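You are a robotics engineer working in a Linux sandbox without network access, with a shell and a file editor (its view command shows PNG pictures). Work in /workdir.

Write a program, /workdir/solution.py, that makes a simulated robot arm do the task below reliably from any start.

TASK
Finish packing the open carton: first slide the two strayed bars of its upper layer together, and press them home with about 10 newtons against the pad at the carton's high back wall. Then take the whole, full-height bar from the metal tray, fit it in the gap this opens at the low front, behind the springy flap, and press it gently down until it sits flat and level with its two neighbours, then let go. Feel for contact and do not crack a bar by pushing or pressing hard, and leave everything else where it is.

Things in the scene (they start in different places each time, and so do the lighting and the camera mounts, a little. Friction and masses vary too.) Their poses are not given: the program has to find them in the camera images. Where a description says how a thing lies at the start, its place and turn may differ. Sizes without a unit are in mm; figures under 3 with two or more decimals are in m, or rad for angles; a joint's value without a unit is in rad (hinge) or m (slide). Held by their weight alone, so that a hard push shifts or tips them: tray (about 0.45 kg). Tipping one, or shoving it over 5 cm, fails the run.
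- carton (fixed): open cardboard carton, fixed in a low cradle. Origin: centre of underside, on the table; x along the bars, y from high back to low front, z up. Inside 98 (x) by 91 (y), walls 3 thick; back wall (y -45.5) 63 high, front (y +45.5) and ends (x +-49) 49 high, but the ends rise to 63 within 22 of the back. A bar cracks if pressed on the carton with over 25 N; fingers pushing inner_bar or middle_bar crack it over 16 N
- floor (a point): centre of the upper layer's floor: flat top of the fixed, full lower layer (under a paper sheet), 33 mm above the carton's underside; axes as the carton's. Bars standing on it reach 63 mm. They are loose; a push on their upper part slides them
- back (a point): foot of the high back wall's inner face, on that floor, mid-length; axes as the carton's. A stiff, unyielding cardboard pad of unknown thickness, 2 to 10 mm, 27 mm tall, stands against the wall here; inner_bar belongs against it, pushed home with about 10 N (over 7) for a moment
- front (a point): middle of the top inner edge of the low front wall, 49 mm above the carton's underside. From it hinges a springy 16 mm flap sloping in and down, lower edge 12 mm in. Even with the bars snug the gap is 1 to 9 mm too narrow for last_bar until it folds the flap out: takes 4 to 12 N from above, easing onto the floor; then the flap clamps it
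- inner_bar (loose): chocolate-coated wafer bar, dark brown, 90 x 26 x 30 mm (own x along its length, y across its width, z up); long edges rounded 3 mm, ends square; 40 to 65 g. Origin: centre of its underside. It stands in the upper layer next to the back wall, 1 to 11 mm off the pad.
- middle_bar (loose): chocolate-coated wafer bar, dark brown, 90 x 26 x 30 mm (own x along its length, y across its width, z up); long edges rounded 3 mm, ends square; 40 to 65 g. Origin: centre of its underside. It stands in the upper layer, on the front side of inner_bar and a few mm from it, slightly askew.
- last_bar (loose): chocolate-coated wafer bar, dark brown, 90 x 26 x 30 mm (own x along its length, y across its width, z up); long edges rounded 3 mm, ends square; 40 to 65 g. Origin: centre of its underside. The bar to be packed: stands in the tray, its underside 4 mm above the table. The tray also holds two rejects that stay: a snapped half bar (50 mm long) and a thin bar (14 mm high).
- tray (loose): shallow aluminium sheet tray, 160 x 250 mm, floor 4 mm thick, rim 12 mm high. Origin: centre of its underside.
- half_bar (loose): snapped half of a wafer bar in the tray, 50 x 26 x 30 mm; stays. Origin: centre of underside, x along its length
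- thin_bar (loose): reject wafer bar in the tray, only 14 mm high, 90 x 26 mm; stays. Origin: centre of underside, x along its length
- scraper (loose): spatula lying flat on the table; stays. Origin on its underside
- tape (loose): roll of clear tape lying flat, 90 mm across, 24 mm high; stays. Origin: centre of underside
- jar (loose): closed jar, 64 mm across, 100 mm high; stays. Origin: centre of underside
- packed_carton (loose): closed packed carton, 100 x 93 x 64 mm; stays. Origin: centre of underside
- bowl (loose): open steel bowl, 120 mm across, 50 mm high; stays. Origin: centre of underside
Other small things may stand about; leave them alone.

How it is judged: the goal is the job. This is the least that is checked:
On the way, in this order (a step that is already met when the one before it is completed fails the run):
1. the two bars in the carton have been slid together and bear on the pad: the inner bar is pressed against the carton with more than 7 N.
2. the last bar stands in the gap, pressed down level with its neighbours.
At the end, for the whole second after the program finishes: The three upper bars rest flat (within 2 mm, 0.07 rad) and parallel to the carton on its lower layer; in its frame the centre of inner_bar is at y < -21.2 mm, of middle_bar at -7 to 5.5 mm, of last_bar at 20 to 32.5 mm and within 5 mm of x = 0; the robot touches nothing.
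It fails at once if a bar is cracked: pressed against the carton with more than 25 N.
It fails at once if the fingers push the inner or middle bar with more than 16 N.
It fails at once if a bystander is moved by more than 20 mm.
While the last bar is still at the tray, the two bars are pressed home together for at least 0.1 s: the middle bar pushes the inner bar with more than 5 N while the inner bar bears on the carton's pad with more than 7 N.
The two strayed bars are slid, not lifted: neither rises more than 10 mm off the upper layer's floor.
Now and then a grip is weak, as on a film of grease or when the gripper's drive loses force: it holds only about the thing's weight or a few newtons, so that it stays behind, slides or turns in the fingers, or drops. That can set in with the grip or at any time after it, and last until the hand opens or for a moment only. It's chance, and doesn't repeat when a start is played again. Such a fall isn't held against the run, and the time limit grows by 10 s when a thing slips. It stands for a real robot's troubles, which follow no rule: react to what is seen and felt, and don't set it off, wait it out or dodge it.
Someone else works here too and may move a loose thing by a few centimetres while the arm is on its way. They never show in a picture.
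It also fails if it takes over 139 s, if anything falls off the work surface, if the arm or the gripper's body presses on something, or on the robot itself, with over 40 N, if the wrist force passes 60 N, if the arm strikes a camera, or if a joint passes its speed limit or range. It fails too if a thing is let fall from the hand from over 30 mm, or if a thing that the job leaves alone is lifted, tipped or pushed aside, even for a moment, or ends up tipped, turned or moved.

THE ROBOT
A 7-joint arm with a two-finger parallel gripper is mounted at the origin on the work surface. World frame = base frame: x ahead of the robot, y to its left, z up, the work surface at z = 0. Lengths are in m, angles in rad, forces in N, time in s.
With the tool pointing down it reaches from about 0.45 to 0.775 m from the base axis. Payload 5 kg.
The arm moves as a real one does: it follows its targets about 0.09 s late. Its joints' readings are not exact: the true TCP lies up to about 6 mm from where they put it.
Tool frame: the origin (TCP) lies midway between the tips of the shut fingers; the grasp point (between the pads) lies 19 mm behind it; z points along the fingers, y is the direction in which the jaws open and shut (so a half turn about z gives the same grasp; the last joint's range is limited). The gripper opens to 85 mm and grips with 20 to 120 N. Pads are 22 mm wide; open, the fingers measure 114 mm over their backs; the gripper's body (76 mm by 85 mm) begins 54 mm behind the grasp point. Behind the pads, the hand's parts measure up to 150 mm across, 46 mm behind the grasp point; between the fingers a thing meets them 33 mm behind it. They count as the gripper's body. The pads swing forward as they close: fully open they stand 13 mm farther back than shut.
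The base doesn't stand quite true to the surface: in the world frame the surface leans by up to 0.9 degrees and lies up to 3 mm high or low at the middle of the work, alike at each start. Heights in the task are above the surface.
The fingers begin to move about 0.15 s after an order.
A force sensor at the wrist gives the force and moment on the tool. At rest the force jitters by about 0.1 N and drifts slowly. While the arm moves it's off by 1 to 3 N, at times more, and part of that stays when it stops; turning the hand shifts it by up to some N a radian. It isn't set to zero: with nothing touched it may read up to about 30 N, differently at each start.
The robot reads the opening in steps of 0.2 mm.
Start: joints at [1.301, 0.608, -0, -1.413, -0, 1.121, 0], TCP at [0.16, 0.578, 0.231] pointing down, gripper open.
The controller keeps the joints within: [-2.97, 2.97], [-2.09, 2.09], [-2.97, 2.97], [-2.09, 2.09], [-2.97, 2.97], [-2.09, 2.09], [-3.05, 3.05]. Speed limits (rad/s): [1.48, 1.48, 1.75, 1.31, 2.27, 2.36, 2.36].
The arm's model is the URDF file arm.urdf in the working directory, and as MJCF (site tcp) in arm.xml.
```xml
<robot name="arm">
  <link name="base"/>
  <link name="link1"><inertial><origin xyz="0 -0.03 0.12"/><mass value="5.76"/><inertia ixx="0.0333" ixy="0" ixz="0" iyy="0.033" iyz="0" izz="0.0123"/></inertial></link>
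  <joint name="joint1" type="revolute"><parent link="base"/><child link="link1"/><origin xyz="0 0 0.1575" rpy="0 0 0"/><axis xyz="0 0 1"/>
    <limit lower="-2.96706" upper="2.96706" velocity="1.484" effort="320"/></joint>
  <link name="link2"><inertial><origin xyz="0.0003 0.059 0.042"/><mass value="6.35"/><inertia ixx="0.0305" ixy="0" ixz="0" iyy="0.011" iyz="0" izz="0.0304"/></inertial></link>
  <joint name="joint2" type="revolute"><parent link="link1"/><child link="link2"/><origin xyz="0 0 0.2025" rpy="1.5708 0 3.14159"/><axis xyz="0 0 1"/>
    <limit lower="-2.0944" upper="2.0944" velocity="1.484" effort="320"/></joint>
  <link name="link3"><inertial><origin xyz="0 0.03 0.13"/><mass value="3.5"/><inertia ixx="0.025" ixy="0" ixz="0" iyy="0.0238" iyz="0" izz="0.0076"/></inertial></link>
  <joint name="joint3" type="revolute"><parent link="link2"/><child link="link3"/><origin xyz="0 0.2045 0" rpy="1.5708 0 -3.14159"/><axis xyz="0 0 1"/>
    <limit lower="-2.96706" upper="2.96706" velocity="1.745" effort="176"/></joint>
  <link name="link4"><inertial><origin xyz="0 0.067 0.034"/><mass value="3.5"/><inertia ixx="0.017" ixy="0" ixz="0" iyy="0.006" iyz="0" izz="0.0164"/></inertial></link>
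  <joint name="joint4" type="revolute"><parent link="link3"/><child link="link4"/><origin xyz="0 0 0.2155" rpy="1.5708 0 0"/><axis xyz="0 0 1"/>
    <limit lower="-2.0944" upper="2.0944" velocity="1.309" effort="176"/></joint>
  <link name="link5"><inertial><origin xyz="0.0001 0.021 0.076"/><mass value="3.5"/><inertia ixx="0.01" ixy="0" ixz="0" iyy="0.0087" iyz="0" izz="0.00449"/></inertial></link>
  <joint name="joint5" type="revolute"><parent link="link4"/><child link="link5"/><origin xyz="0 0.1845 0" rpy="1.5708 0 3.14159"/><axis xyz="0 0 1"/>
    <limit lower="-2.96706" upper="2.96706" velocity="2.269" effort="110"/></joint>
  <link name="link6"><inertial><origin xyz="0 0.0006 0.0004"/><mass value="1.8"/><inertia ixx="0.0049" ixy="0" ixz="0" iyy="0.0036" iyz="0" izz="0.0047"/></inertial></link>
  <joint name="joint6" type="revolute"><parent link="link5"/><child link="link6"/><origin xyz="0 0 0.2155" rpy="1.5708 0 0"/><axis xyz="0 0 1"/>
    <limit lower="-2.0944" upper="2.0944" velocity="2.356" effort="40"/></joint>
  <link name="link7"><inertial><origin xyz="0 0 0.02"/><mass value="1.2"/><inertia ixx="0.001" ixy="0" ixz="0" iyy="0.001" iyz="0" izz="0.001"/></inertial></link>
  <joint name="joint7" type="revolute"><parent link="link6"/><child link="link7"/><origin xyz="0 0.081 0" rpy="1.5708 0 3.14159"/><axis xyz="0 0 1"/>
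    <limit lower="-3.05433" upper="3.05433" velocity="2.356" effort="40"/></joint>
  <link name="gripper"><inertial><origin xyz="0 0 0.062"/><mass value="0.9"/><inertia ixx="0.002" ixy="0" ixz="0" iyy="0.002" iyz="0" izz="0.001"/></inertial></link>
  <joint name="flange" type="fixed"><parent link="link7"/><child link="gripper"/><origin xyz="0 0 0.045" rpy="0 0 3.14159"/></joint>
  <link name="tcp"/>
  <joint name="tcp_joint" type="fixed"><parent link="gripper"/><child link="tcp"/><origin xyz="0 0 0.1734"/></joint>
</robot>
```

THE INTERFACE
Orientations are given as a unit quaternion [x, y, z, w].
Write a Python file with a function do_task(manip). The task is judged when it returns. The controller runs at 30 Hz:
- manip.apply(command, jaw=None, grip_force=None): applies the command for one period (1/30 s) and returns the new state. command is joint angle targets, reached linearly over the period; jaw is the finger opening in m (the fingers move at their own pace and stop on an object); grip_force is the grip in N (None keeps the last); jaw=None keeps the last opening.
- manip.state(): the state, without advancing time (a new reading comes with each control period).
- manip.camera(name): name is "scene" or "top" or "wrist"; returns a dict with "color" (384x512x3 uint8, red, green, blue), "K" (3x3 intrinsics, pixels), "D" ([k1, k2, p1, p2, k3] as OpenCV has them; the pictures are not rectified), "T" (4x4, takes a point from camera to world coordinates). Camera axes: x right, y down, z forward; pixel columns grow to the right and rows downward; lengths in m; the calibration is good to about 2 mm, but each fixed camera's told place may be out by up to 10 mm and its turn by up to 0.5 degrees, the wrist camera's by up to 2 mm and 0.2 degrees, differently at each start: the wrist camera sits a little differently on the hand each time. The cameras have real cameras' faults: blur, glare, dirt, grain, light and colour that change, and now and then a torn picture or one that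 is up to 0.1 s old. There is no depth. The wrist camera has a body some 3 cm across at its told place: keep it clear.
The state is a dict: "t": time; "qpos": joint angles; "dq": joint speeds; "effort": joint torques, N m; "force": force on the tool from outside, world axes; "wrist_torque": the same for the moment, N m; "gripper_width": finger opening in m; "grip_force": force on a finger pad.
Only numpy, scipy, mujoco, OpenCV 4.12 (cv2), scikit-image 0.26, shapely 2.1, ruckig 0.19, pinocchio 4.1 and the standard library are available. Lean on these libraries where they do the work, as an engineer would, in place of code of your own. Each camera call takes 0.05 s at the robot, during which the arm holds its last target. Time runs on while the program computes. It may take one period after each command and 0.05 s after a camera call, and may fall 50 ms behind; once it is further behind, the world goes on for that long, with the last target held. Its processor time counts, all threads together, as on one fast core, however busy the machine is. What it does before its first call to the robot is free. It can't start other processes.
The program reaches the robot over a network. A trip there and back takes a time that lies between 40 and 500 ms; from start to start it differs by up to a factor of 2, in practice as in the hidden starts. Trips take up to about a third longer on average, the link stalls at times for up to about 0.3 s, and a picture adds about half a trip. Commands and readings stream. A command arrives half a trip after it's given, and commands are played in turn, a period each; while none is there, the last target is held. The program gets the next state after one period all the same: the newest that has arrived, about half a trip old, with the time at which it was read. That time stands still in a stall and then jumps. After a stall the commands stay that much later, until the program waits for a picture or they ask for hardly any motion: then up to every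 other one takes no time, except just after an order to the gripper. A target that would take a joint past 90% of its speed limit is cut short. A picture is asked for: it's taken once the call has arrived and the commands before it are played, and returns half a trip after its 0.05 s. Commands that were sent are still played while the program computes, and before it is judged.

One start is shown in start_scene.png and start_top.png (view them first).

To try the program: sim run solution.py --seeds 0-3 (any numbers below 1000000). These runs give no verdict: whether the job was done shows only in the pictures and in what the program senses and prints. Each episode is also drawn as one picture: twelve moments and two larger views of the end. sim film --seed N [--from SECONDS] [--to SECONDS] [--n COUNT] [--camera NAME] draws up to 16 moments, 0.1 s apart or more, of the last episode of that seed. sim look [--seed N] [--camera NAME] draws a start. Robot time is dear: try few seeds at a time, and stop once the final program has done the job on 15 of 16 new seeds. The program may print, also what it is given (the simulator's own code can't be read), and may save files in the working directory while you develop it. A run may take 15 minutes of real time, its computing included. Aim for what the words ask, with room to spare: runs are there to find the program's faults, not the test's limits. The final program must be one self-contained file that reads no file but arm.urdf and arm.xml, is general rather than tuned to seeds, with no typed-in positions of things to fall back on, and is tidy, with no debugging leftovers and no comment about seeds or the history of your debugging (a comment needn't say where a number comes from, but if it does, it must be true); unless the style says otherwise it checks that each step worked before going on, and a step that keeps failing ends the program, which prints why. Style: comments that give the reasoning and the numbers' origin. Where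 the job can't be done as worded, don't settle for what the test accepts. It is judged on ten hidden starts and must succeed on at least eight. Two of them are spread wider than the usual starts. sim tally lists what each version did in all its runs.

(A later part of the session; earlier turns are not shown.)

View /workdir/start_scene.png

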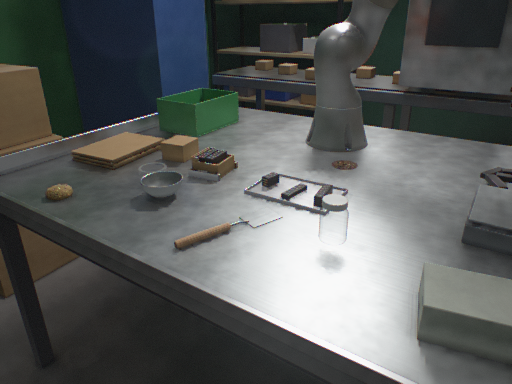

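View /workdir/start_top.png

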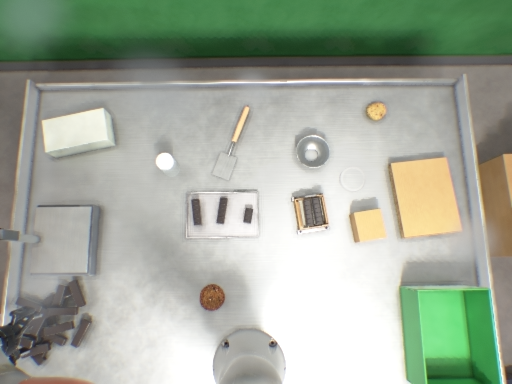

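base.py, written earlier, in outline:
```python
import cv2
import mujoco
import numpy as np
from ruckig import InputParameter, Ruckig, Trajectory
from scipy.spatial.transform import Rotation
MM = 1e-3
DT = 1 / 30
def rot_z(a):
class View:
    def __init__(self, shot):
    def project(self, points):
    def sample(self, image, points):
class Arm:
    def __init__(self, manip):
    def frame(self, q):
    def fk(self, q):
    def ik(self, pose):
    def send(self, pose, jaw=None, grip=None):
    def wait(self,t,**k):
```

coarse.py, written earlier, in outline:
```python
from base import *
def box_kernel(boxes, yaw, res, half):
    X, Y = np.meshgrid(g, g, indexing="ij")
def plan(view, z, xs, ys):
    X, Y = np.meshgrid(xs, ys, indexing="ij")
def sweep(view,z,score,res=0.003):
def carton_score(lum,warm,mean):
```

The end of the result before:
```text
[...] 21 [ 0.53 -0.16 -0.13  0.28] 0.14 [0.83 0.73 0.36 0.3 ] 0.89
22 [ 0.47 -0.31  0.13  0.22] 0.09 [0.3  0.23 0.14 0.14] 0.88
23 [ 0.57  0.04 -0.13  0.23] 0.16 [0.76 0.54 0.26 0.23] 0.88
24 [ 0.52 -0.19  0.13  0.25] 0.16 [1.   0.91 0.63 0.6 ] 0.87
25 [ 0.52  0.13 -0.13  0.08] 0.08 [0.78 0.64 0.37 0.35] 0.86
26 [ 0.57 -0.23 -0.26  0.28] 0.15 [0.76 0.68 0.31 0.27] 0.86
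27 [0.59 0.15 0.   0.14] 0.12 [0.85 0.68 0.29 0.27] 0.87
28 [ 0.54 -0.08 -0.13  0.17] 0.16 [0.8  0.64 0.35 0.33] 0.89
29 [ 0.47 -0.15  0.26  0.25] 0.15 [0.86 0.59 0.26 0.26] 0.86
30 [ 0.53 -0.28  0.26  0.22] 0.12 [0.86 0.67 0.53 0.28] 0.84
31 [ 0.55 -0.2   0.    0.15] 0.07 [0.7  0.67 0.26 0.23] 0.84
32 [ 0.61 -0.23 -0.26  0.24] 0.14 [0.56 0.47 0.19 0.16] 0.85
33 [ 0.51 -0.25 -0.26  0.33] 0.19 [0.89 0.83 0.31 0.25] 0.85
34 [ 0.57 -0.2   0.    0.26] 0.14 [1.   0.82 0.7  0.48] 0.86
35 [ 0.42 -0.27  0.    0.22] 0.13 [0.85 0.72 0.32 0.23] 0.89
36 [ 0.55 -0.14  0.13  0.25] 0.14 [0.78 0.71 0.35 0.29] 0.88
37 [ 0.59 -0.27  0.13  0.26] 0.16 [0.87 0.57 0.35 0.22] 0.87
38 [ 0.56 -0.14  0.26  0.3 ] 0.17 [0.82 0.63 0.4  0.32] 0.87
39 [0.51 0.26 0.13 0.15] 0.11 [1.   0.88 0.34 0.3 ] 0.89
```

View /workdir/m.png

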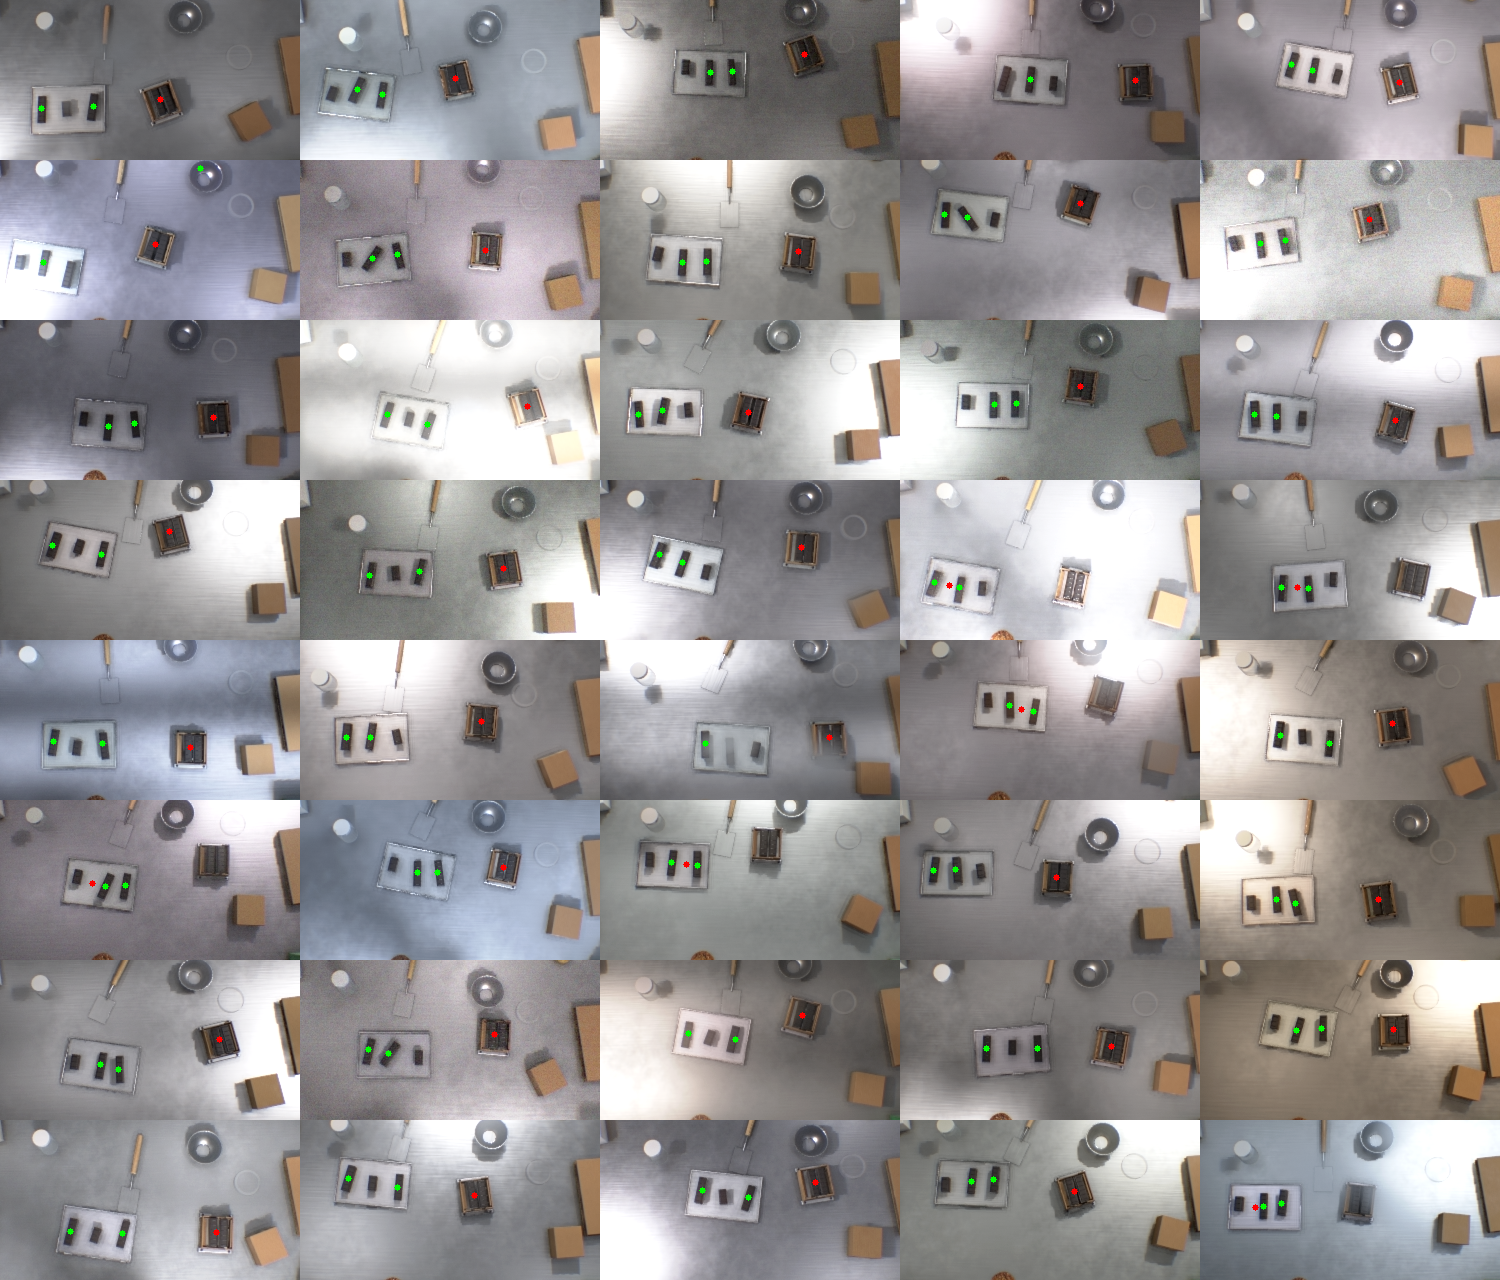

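```bash
cd /workdir; cat base.py > ex.py; sed -n '2,/^if __name__/p' coarse.py | head -n -1 >> ex.py; cat >> ex.py <<'E'
import pickle,time
def do_task(m):
    a=Arm(m); out={'shots':[]}
    top=m.camera('top'); out['top']=top; out['scene']=m.camera('scene'); v=View(top)
    c=sweep(v,0.055,carton_score)[0];b=sweep(v,0.025,bar_score)
    print(c,b)
    def shot(tag,pose):
        a.move(pose);a.wait(0.3);s=m.camera('wrist');out['shots'].append((tag,s,a.pose.copy()))
    def rel(o,x,y,z): return np.r_[o[:2]+(rot_z(o[2])@[x,y,0])[:2],z,o[2]]
    mid=np.r_[b[:2,:2].mean(0),0]
    shot('t',rel(mid,-0.02,0.04,0.17));shot('t',rel(mid,-0.02,-0.04,0.17))
    for k in (0,1):
        shot('b',rel(b[k],-0.03,0,0.10));shot('b',rel(b[k],0,0,0.06));a.move(rel(b[k],0,0,0.12))
    a.move(rel(b[1],0,0,0.17))
    shot('c',rel(c,-0.02,0,0.17));shot('c',rel(c,-0.03,0.05,0.12));shot('c',rel(c,-0.03,-0.03,0.12));shot('c',rel(c,-0.03,0.01,0.09))
    a.wait(0.8,jaw=0,grip=40);shot('c',rel(c,-0.03,0.01,0.10))
    shot('c',rel(c,0,-0.005,0.08))
    a.move(rel(c,0,-0.005,0.074));a.wait(0.8);f0=np.mean([l[9:12] for l in a.log[-8:]],0)
    while a.pose[2]>0.052 and a.state['force'][2]-f0[2]<2: a.send(a.pose-[0,0,0.0015*DT,0])
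    a.wait(1);a.move(a.pose+[0,0,0.02,0]);a.wait(.5)
    out['log']=np.array(a.log)
    pickle.dump(out,open(f'd/ex_{c[0]:.3f}.pkl','wb'))
E
sim run ex.py --seeds 0-1; ls d
```

```text
seed 0: ran (39.28 s, 0.94 s of it while the program computed)
  peaks (forces smoothed over 0.04 s; joint_speed as a share of its limit): {'wrist_N': 22.18, 'joint_speed': 0.57}
  printed:
    [ 0.466      -0.089       0.39269908  0.35376543] [[ 0.442       0.307       0.          0.83874512]
     [ 0.448       0.133      -0.13089969  0.61573648]
     [ 0.481      -0.122       0.26179939  0.2856946 ]
     [ 0.784      -0.158      -1.04719755  0.27731705]]
seed 1: ran (40.73 s, 0.91 s of it while the program computed)
  peaks (forces smoothed over 0.04 s; joint_speed as a share of its limit): {'wrist_N': 26.86, 'joint_speed': 0.54}
  printed:
    [ 0.52       -0.056       0.26179939  0.31746569] [[ 0.484       0.199      -0.13089969  0.63203526]
     [ 0.499       0.283      -0.52359878  0.4435811 ]
     [ 0.742      -0.137      -1.04719755  0.18842602]
     [ 0.373      -0.446       0.26179939  0.16520691]]
seed 0 drawn, picture: /workdir/pics/film_3_0.png
seed 1 drawn, picture: /workdir/pics/film_3_1.png
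2 run
ex_0.466.pkl
ex_0.520.pkl
probe.pkl
```

```bash
cd /workdir; python -c "
import cv2,numpy as np,pickle
np.set_printoptions(precision=2,suppress=True,linewidth=200)
for k,f in enumerate(('0.466','0.520')):
  o=pickle.load(open(f'd/ex_{f}.pkl','rb'));im=[s[1]['color'][...,::-1] for s in o['shots']]
  cv2.imwrite(f'm{k}.png',np.vstack([np.hstack(im[i*3:i*3+3]) for i in range(4)]))
  L=o['log']
  for l in L[-100:-15:2]: print(round(l[0],2),l[3]*1e3,l[5:8]*1e3,l[9:12],l[15]*1e3,l[16].round(1))
"
```

View /workdir/m0.png

View /workdir/m1.png

```text
34.31 64.10000000000109 [467.91 -93.62  64.76] [ 7.03  2.82 -9.51] 0.0 0.0
34.38 64.0000000000011 [467.91 -93.62  64.66] [ 7.27  2.74 -9.43] 0.0 0.0
34.44 63.90000000000111 [467.91 -93.62  64.57] [ 7.23  2.61 -9.52] 0.0 0.0
34.51 63.80000000000112 [467.91 -93.62  64.47] [ 7.21  2.6  -9.35] 0.0 0.0
34.58 63.70000000000113 [467.91 -93.62  64.35] [ 7.21  2.52 -9.61] 0.0 0.0
34.64 63.60000000000114 [467.91 -93.62  64.27] [ 7.22  2.65 -9.5 ] 0.0 0.0
34.71 63.50000000000115 [467.91 -93.62  64.17] [ 7.2   2.68 -9.36] 0.0 0.0
34.78 63.400000000001164 [467.91 -93.62  64.05] [ 7.39  2.8  -9.4 ] 0.0 0.0
34.85 63.30000000000118 [467.91 -93.62  63.95] [ 7.3   2.9  -9.46] 0.0 0.0
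34.9 63.20000000000118 [467.92 -93.62  63.88] [ 6.95  2.66 -9.4 ] 0.0 0.0
34.98 63.100000000001195 [467.91 -93.62  63.75] [ 7.24  2.68 -9.61] 0.0 0.0
35.05 63.00000000000121 [467.91 -93.62  63.65] [ 7.24  2.71 -9.59] 0.0 0.0
35.11 62.90000000000122 [467.92 -93.62  63.56] [ 7.5   2.8  -9.66] 0.0 0.0
35.18 62.800000000001226 [467.92 -93.62  63.45] [ 7.14  2.85 -9.5 ] 0.0 0.0
35.24 62.70000000000124 [467.91 -93.62  63.36] [ 7.21  2.6  -9.33] 0.0 0.0
35.32 62.60000000000125 [467.91 -93.62  63.25] [ 7.18  2.73 -9.58] 0.0 0.0
35.38 62.500000000001265 [467.91 -93.62  63.15] [ 7.29  2.76 -9.33] 0.0 0.0
35.45 62.40000000000126 [467.91 -93.62  63.05] [ 7.06  2.7  -9.44] 0.0 0.0
35.52 62.300000000001255 [467.91 -93.62  62.95] [ 7.13  2.69 -9.44] 0.0 0.1
35.58 62.20000000000125 [467.93 -93.62  62.87] [ 6.83  2.68 -6.58] -0.0 1.4
35.65 62.20000000000125 [467.94 -93.62  62.82] [ 6.05  2.85 -3.75] -0.0 2.9
35.72 62.20000000000125 [467.95 -93.63  62.76] [ 5.4   2.99 -0.96] -0.0 4.4
35.78 62.20000000000125 [467.96 -93.63  62.71] [4.86 3.02 2.19] -0.0 5.8
35.85 62.20000000000125 [467.97 -93.64  62.66] [4.16 3.25 5.31] -0.0 7.4
35.91 62.20000000000125 [467.99 -93.64  62.62] [3.53 3.22 7.89] -0.0 8.7
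35.98 62.20000000000125 [468.   -93.65  62.57] [ 2.92  3.26 11.07] -0.0 10.2
36.04 62.20000000000125 [468.01 -93.65  62.56] [ 2.56  3.56 12.16] -0.0 10.7
36.1 62.20000000000125 [468.01 -93.65  62.56] [ 2.55  3.49 12.18] -0.0 10.7
36.17 62.20000000000125 [468.01 -93.65  62.56] [ 2.58  3.55 12.1 ] -0.0 10.7
36.24 62.20000000000125 [468.01 -93.65  62.56] [ 2.51  3.42 12.19] -0.0 10.7
36.3 62.20000000000125 [468.01 -93.65  62.56] [ 2.54  3.64 12.11] -0.0 10.7
36.36 62.20000000000125 [468.   -93.65  62.56] [ 2.65  3.69 12.02] -0.0 10.7
36.45 62.20000000000125 [468.   -93.65  62.56] [ 2.59  3.46 12.12] -0.0 10.7
36.52 62.20000000000125 [468.   -93.65  62.55] [ 2.64  3.42 12.07] -0.0 10.7
36.58 62.20000000000125 [468.   -93.65  62.55] [ 2.43  3.6  12.05] -0.0 10.7
36.65 62.44691358024817 [468.   -93.65  62.56] [ 2.5   3.55 12.04] -0.0 10.7
36.7 64.17464923285904 [468.   -93.65  62.56] [ 2.49  3.52 12.34] -0.0 10.7
36.78 68.19107714488338 [468.   -93.65  62.56] [ 2.41  3.51 12.24] -0.0 10.8
36.84 73.36270972310717 [467.99 -93.65  62.55] [ 2.4   3.45 12.11] -0.0 10.8
36.92 78.20806548604891 [467.99 -93.65  62.55] [ 2.49  3.64 12.31] -0.0 10.8
36.98 81.26346699840013 [467.99 -93.65  62.56] [ 2.55  3.79 12.22] -0.0 10.7
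37.05 82.1567479705397 [467.96 -93.64  62.66] [3.57 3.18 5.52] -0.0 7.6
37.11 82.20000000000125 [467.9  -93.62  63.27] [  6.97   2.21 -10.5 ] -0.0 0.0
35.68 64.05000000000109 [521.29 -60.83  64.83] [-3.2  -6.13 -2.02] 0.0 0.0
35.76 63.950000000001104 [521.29 -60.83  64.72] [-3.09 -6.03 -2.23] 0.0 0.0
35.82 63.85000000000112 [521.29 -60.83  64.63] [-3.18 -6.18 -2.33] 0.0 0.0
35.88 63.75000000000112 [521.29 -60.83  64.53] [-2.92 -5.85 -2.29] 0.0 0.0
35.96 63.650000000001135 [521.29 -60.83  64.42] [-3.12 -6.08 -1.82] 0.0 0.0
36.02 63.55000000000115 [521.29 -60.83  64.31] [-3.26 -5.98 -2.25] 0.0 0.0
36.09 63.45000000000116 [521.29 -60.83  64.21] [-3.13 -6.   -2.38] 0.0 0.0
36.16 63.35000000000117 [521.29 -60.83  64.12] [-3.1  -5.83 -2.32] 0.0 0.0
36.22 63.25000000000118 [521.3  -60.83  64.01] [-3.21 -5.92 -2.43] 0.0 0.0
36.28 63.15000000000119 [521.29 -60.83  63.89] [-3.21 -5.95 -2.35] 0.0 0.0
36.35 63.050000000001205 [521.29 -60.83  63.79] [-3.21 -6.04 -2.27] 0.0 0.0
36.41 62.95000000000121 [521.29 -60.83  63.73] [-3.13 -6.   -2.25] 0.0 0.0
36.47 62.850000000001224 [521.29 -60.83  63.65] [-3.31 -6.12 -2.11] 0.0 0.0
36.54 62.750000000001236 [521.29 -60.83  63.54] [-3.29 -5.84 -2.12] 0.0 0.0
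36.62 62.65000000000125 [521.29 -60.83  63.41] [-3.27 -5.97 -2.34] 0.0 0.0
36.67 62.550000000001255 [521.29 -60.83  63.35] [-3.07 -6.04 -2.17] 0.0 0.0
36.76 62.45000000000126 [521.29 -60.83  63.18] [-3.15 -6.13 -2.28] 0.0 0.0
36.81 62.35000000000126 [521.29 -60.83  63.1 ] [-3.23 -6.11 -2.28] 0.0 0.0
36.88 62.25000000000126 [521.29 -60.83  62.99] [-3.24 -6.23 -2.27] 0.0 0.0
36.94 62.150000000001256 [521.3  -60.83  62.92] [-3.73 -5.85 -0.07] 0.0 1.0
37.0 62.150000000001256 [521.31 -60.83  62.88] [-4.12 -6.1   1.78] 0.0 2.1
37.09 62.150000000001256 [521.31 -60.83  62.83] [-4.93 -6.2   5.94] 0.0 4.0
37.15 62.150000000001256 [521.32 -60.84  62.8 ] [-5.55 -5.93  8.72] 0.0 5.5
37.22 62.150000000001256 [521.33 -60.85  62.76] [-6.53 -6.06 11.99] 0.0 7.2
37.29 62.150000000001256 [521.33 -60.86  62.72] [-7.65 -5.91 16.12] 0.0 9.1
37.36 62.150000000001256 [521.34 -60.87  62.69] [-8.62 -5.96 19.59] 0.0 10.8
37.42 62.150000000001256 [521.35 -60.88  62.66] [-9.16 -5.92 22.52] 0.0 12.3
37.48 62.150000000001256 [521.35 -60.89  62.65] [-9.47 -6.04 23.49] 0.0 12.9
37.55 62.150000000001256 [521.36 -60.89  62.65] [-9.65 -5.94 23.58] 0.0 12.9
37.62 62.150000000001256 [521.35 -60.89  62.65] [-9.43 -6.12 23.56] 0.0 12.9
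37.68 62.150000000001256 [521.35 -60.89  62.65] [-9.57 -5.97 23.45] 0.0 12.9
37.75 62.150000000001256 [521.35 -60.89  62.65] [-9.66 -6.07 23.39] 0.0 12.9
37.82 62.150000000001256 [521.35 -60.89  62.65] [-9.7  -5.95 23.36] 0.0 12.9
37.89 62.150000000001256 [521.35 -60.89  62.65] [-9.77 -5.99 23.55] 0.0 12.9
37.95 62.150000000001256 [521.35 -60.89  62.65] [-9.68 -5.95 23.68] 0.0 12.9
38.02 62.39691358024817 [521.35 -60.89  62.66] [-9.71 -6.1  23.63] 0.0 12.9
38.08 64.12464923285904 [521.34 -60.89  62.65] [-9.69 -5.93 23.64] 0.0 12.9
38.15 68.1410771448834 [521.35 -60.89  62.65] [-9.58 -5.83 23.67] 0.0 12.9
38.22 73.31270972310718 [521.34 -60.89  62.65] [-9.59 -5.91 23.52] 0.0 12.9
38.29 78.15806548604891 [521.34 -60.89  62.65] [-9.67 -5.89 23.6 ] 0.0 12.9
38.34 81.21346699840012 [521.34 -60.89  62.65] [-9.84 -6.04 23.59] 0.0 12.9
38.42 82.10674797053969 [521.34 -60.89  62.66] [-9.65 -6.01 23.52] 0.0 12.9
38.49 82.15000000000126 [521.31 -60.87  62.74] [-7.83 -5.57 14.74] 0.0 8.6
```

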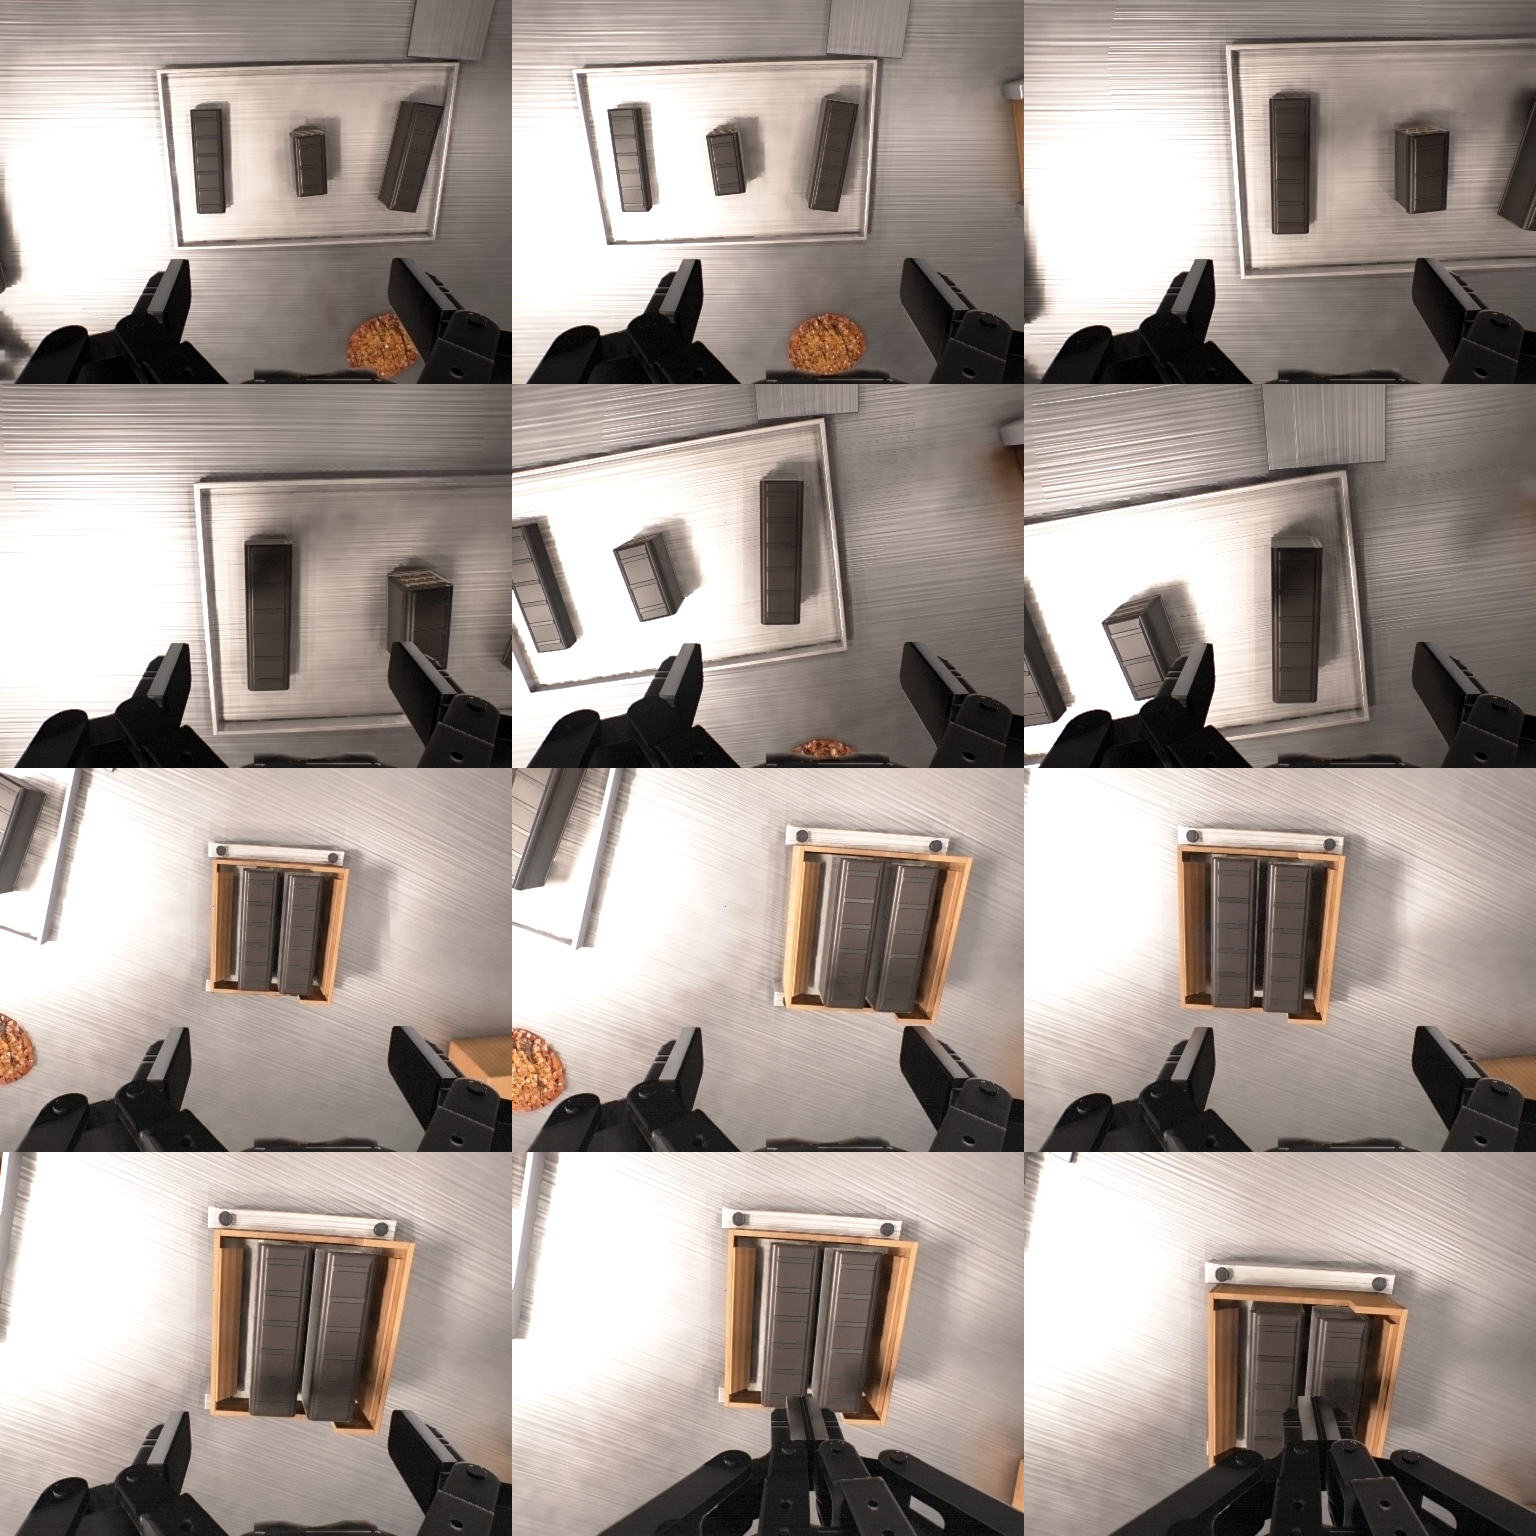

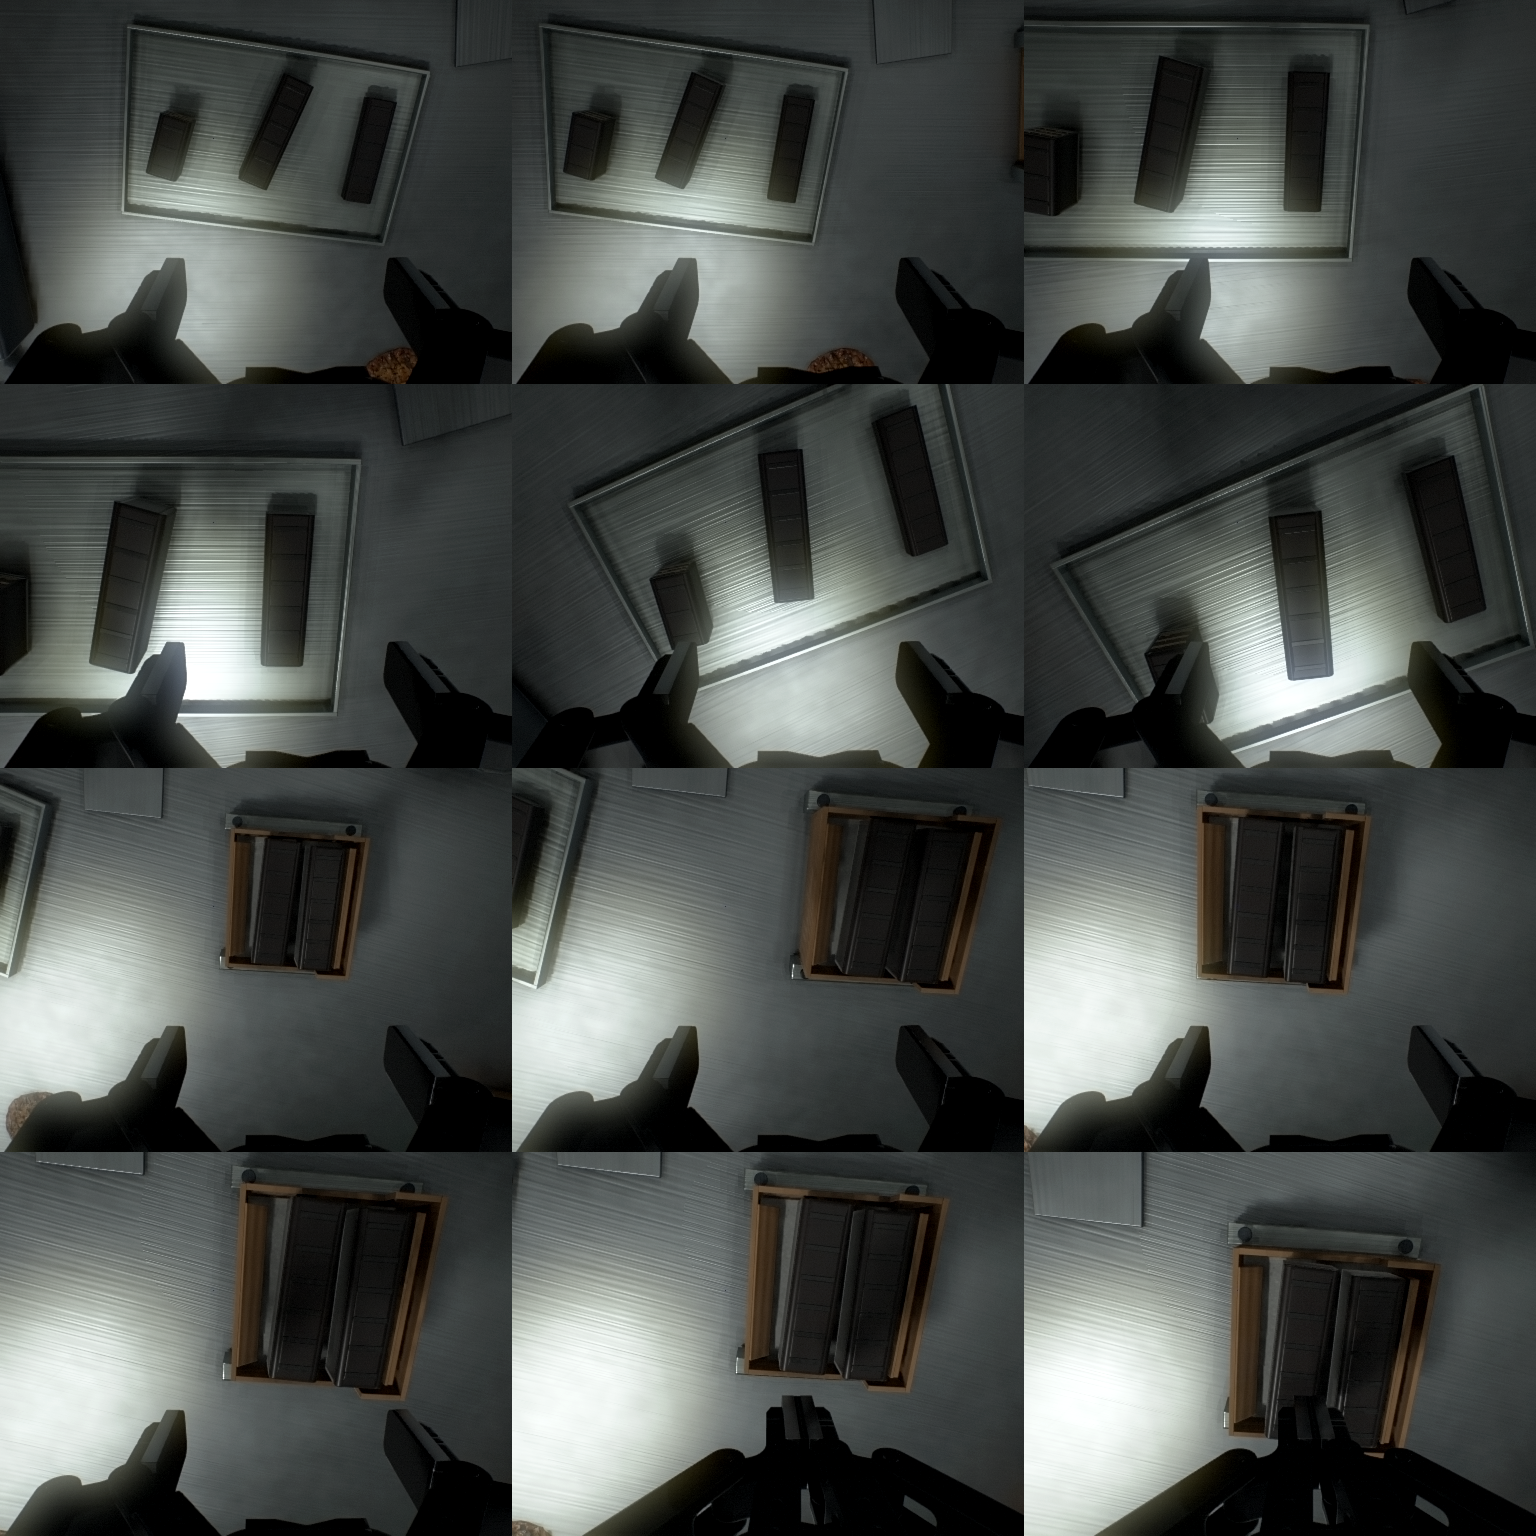

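```bash
cd /workdir; cat > vis.py <<'E'
from base import *
from scipy.optimize import least_squares
from scipy.ndimage import gaussian_filter1d, maximum_filter1d
from collections import namedtuple
BAR=np.array([90,26,30])*MM

def to_world(pose, p):
    return p @ rot_z(pose[3]).T + pose[:3]

def cut(segments, step=11*MM):
    out=[]
    for a,b in segments:
        n=int(round(np.linalg.norm(b-a)/step))
        t=np.linspace(0.04,0.96,n+1)[:,None]
        p=a+(b-a)*t
        out+=list(zip(p[:-1],p[1:]))
    return np.array(out).reshape(-1,2,3)

def bar_outline(size):
    l,w,h=size; r=3*MM
    sec=[(sy*(w/2-r+r*np.cos(a)), h/2+sz*(h/2-r+r*np.sin(a))) for sy in(-1,1) for sz in(-1,1) for a in (0,np.pi/4,np.pi/2)]
    corners=np.array([(x,y,z) for x in(-l/2,l/2) for y,z in sec])
    def outline(view,pose):
        p=(to_world(pose,corners)-view.eye)@view.T[:3,:3]
        hull=corners[cv2.convexHull((p[:,:2]/p[:,2:]*1000).astype(np.float32),clockwise=True,returnPoints=False)[:,0]]
        return cut(zip(hull,np.roll(hull,-1,0)),9*MM)
    return outline

def carton_outline(view,pose):
    ring=np.array([(52,-48.5,63),(52,-23.5,63),(52,-23.5,49),(52,48.5,49),(-52,48.5,49),(-52,-23.5,49),(-52,-23.5,63),(-52,-48.5,63)])*MM
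    return cut([(a,b) for a,b in zip(ring,np.roll(ring,-1,0)) if a[2]==b[2]])

def channels(view):
    L=np.log(view.color.astype(np.float32)+20)
    view.lum=L.mean(-1); view.warm=L[...,0]-L[...,2]

def profiles(view,ends,kind,reach):
    uv=view.project(ends)
    d=uv[:,1]-uv[:,0]; ln=np.linalg.norm(d,axis=1,keepdims=True); n=d[:,::-1]*[-1,1]/ln
    off=np.arange(-reach,reach+.1,.5)
    t=np.linspace(0,1,8)
    P=(uv[:,0,None,None]+d[:,None,None]*t[None,:,None,None]+n[:,None,None]*off[None,None,:,None]).astype(np.float32)
    def slope(img):
        s=cv2.remap(img,P[...,0].reshape(len(P),-1),P[...,1].reshape(len(P),-1),cv2.INTER_LINEAR,borderMode=cv2.BORDER_REPLICATE).reshape(P.shape[:3]).mean(1)
        return 2*gaussian_filter1d(s,1.5,axis=1,order=1,mode='nearest')
    if kind=='bar': r=slope(view.lum)
    else: r=-2*slope(view.warm)+0.3*np.abs(slope(view.lum))
    ok=(ln[:,0]>5)&(uv.min((1,2))>2)&(uv[...,0].max(1)<509)&(uv[...,1].max(1)<381)
    return uv.mean(1)[ok],n[ok],r[ok],ok,off

Fit=namedtuple('Fit','pose score share')
def fit(views,outline,kind,pose,span=(8*MM,8*MM,6*MM,0.14),dbg=None):
    pose=np.array(pose,float); span=np.array(span)
    for stage,reach in enumerate((30,12,4,3)):
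        R,J=[],[]
        for v in views:
            e=outline(v,pose)
            mid,n,r,ok,off=profiles(v,to_world(pose,e),kind,reach)
            m=e[ok].mean(1); u0=v.project(to_world(pose,m))
            J.append(np.stack([((v.project(to_world(pose+1e-4*d,m))-u0)*n).sum(1)/1e-4 for d in np.eye(4)],1)); R.append(r)
        R,J=np.vstack(R),np.vstack(J)
        if len(R)<8: return Fit(pose,0,0)
        rows=np.arange(len(R))
        if stage<2:
            s=span if stage==0 else span*[.25,.25,.5,.25]
            axes=[np.linspace(-a,a,k) for a,k in zip(s,(15,15,5,11) if stage==0 else (9,9,7,7))]
            G=np.stack(np.meshgrid(*axes),-1).reshape(-1,4)
            S=np.sqrt(maximum_filter1d(np.maximum(R,0),5 if stage==0 else 1,axis=1))
            idx=np.clip(np.rint((G@J.T+reach)*2).astype(int),0,len(off)-1)
            pose+=G[S[rows,idx].sum(1).argmax()]
        else:
            k=R[:,1:-1].argmax(1)+1
            a,b,c=R[rows,k-1],R[rows,k],R[rows,k+1]
            good=(b>=a)&(b>=c)&(b>0.02)
            d=off[k]+0.25*(a-c)/np.minimum(a-2*b+c,-1e-9)
            if good.sum()<8: return Fit(pose,0,0)
            sol=least_squares(lambda x:np.r_[J[good]@x-d[good],x/span],np.zeros(4),loss='cauchy',f_scale=0.6,x_scale=span).x
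            pose+=sol
    hit=good&(np.abs(J@sol-d)<1.0)
    return Fit(pose,np.sqrt(np.maximum(b,0))@hit/len(hit),hit.mean())

def draw(v,outline,pose,k=2):
    im=cv2.resize(((v.color[...,::-1]/255.)**0.6*255).astype('u1'),None,fx=k,fy=k,interpolation=cv2.INTER_CUBIC)
    for a,b in v.project(to_world(pose,outline(v,pose))):
        cv2.circle(im,tuple(np.rint((((a+b)/2+.5)*k-.5)*16).astype(int)),20,(0,255,0),-1,cv2.LINE_AA,4)
    return im
if __name__=='__main__':
    import pickle,time
    from coarse import sweep,carton_score,bar_score
    np.set_printoptions(precision=2,suppress=True,linewidth=200)
    sc=np.array([1e3,1e3,1e3,57.3]);ims=[]
    for f in ('0.466','0.520'):
        o=pickle.load(open(f'd/ex_{f}.pkl','rb'));V=[View(s[1]) for s in o['shots']]
        for v in V: channels(v)
        P=o['shots'][6][2];c=np.r_[P[:2]+(rot_z(P[3])@[.02,0,0])[:2],0,P[3]]
        t=time.time();F=fit([V[6]],carton_outline,'c',c,span=(.012,.012,.006,.2));print(time.time()-t)
        for vs in ([6],[7],[8],[9],[7,8],[6,7,8,9]):
            g=fit([V[i] for i in vs],carton_outline,'c',F.pose);print('carton',vs,g.pose*sc,round(g.score,2),round(g.share,2))
        ims.append(draw(V[8],carton_outline,g.pose)[50:600,250:800])
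        for k in (0,1):
            P=o['shots'][3+2*k][2];b=np.r_[P[:2],.004,P[3]]
            for h in (30,14):
                ol=bar_outline([.09,.026,h*MM])
                F=fit(V[:2],ol,'bar',b,span=(.012,.012,.004,.2))
                for vs in ([0,1],[2+2*k],[3+2*k],[0,1,2+2*k,3+2*k]):
                    g=fit([V[i] for i in vs],ol,'bar',F.pose,span=(.005,.005,.004,.1));print('bar',k,h,vs,g.pose*sc,round(g.score,2),round(g.share,2))
                if h==30: ims.append(draw(V[3+2*k],ol,g.pose)[200:750,250:800])
    cv2.imwrite('m.png',np.vstack([np.hstack(ims[i*3:i*3+3]) for i in range(2)]))
E
python vis.py
```

View /workdir/m.png

```text
0.020985841751098633
carton [6] [464.25 -93.9   -4.24  19.42] 0.52 0.92
carton [7] [460.41 -98.24 -14.64  19.08] 0.44 0.75
carton [8] [463.44 -94.11  -4.22  19.23] 0.51 0.92
carton [9] [459.32 -95.91 -12.05  19.12] 0.44 0.78
carton [7, 8] [459.37 -94.6   -8.33  19.03] 0.33 0.58
carton [6, 7, 8, 9] [459.71 -96.   -10.62  19.03] 0.34 0.61
bar 0 30 [0, 1] [439.94 307.92   6.23   0.77] 0.43 0.98
bar 0 30 [2] [436.6  313.29  -8.19   0.8 ] 0.53 0.92
bar 0 30 [3] [439.13 312.73  -8.19   0.76] 0.54 1.0
bar 0 30 [0, 1, 2, 3] [434.58 313.14  -5.44   0.79] 0.42 0.71
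bar 0 14 [0, 1] [434.2  314.73   7.31   0.8 ] 0.56 0.96
bar 0 14 [2] [433.28 313.24   7.94   0.8 ] 0.59 1.0
bar 0 14 [3] [430.59 312.57   6.6    0.74] 0.56 0.92
bar 0 14 [0, 1, 2, 3] [435.44 313.2   11.3    0.78] 0.42 0.71
bar 1 30 [0, 1] [441.08 139.5    4.14  -7.07] 0.49 1.0
bar 1 30 [4] [441.11 138.72   4.87  -7.29] 0.62 1.0
bar 1 30 [5] [441.33 138.24   5.69  -7.38] 0.58 1.0
bar 1 30 [0, 1, 4, 5] [440.72 138.58   2.25  -7.22] 0.45 0.8
bar 1 14 [0, 1] [433.2  129.52   0.24  -7.14] 0.29 0.62
bar 1 14 [4] [445.63 135.74  -2.79  -7.34] 0.41 0.88
bar 1 14 [5] [446.86 135.11   2.21  -7.45] 0.39 0.88
bar 1 14 [0, 1, 4, 5] [444.92 133.13  -9.52  -7.13] 0.19 0.46
0.012321233749389648
carton [6] [540.82 -68.09  -6.25  11.38] 0.41 0.89
carton [7] [540.28 -69.28  -6.3   11.46] 0.3 0.67
carton [8] [539.75 -64.3   -5.51  11.38] 0.39 0.86
carton [9] [539.5  -64.96  -4.63  11.12] 0.34 0.72
carton [7, 8] [539.77 -64.54  -4.56  11.12] 0.32 0.71
carton [6, 7, 8, 9] [539.83 -64.63  -4.47  11.04] 0.29 0.64
bar 0 30 [0, 1] [493.23 194.14   0.41  -8.71] 0.22 0.52
bar 0 30 [2] [491.25 193.92 -10.99  -9.1 ] 0.55 0.92
bar 0 30 [3] [492.19 193.   -12.96  -9.21] 0.51 0.93
bar 0 30 [0, 1, 2, 3] [490.24 193.78 -13.38  -9.05] 0.48 0.9
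bar 0 14 [0, 1] [490.48 194.83   5.    -8.98] 0.56 0.98
bar 0 14 [2] [491.24 194.29   7.67  -9.1 ] 0.59 1.0
bar 0 14 [3] [489.34 193.91   5.14  -9.11] 0.57 1.0
bar 0 14 [0, 1, 2, 3] [489.18 194.26   3.15  -8.98] 0.47 0.81
bar 1 30 [0, 1] [508.42 279.12   8.38 -23.52] 0.46 0.85
bar 1 30 [4] [508.29 278.97   7.94 -23.45] 0.57 1.0
bar 1 30 [5] [504.78 279.98   6.97 -23.45] 0.52 0.92
bar 1 30 [0, 1, 4, 5] [508.35 278.85   8.26 -23.56] 0.5 0.91
bar 1 14 [0, 1] [508.61 278.87  24.01 -23.47] 0.42 0.73
bar 1 14 [4] [508.29 278.97  23.94 -23.45] 0.57 1.0
bar 1 14 [5] [506.78 279.09  22.   -23.46] 0.57 1.0
bar 1 14 [0, 1, 4, 5] [508.32 278.74  24.07 -23.47] 0.5 0.89
```

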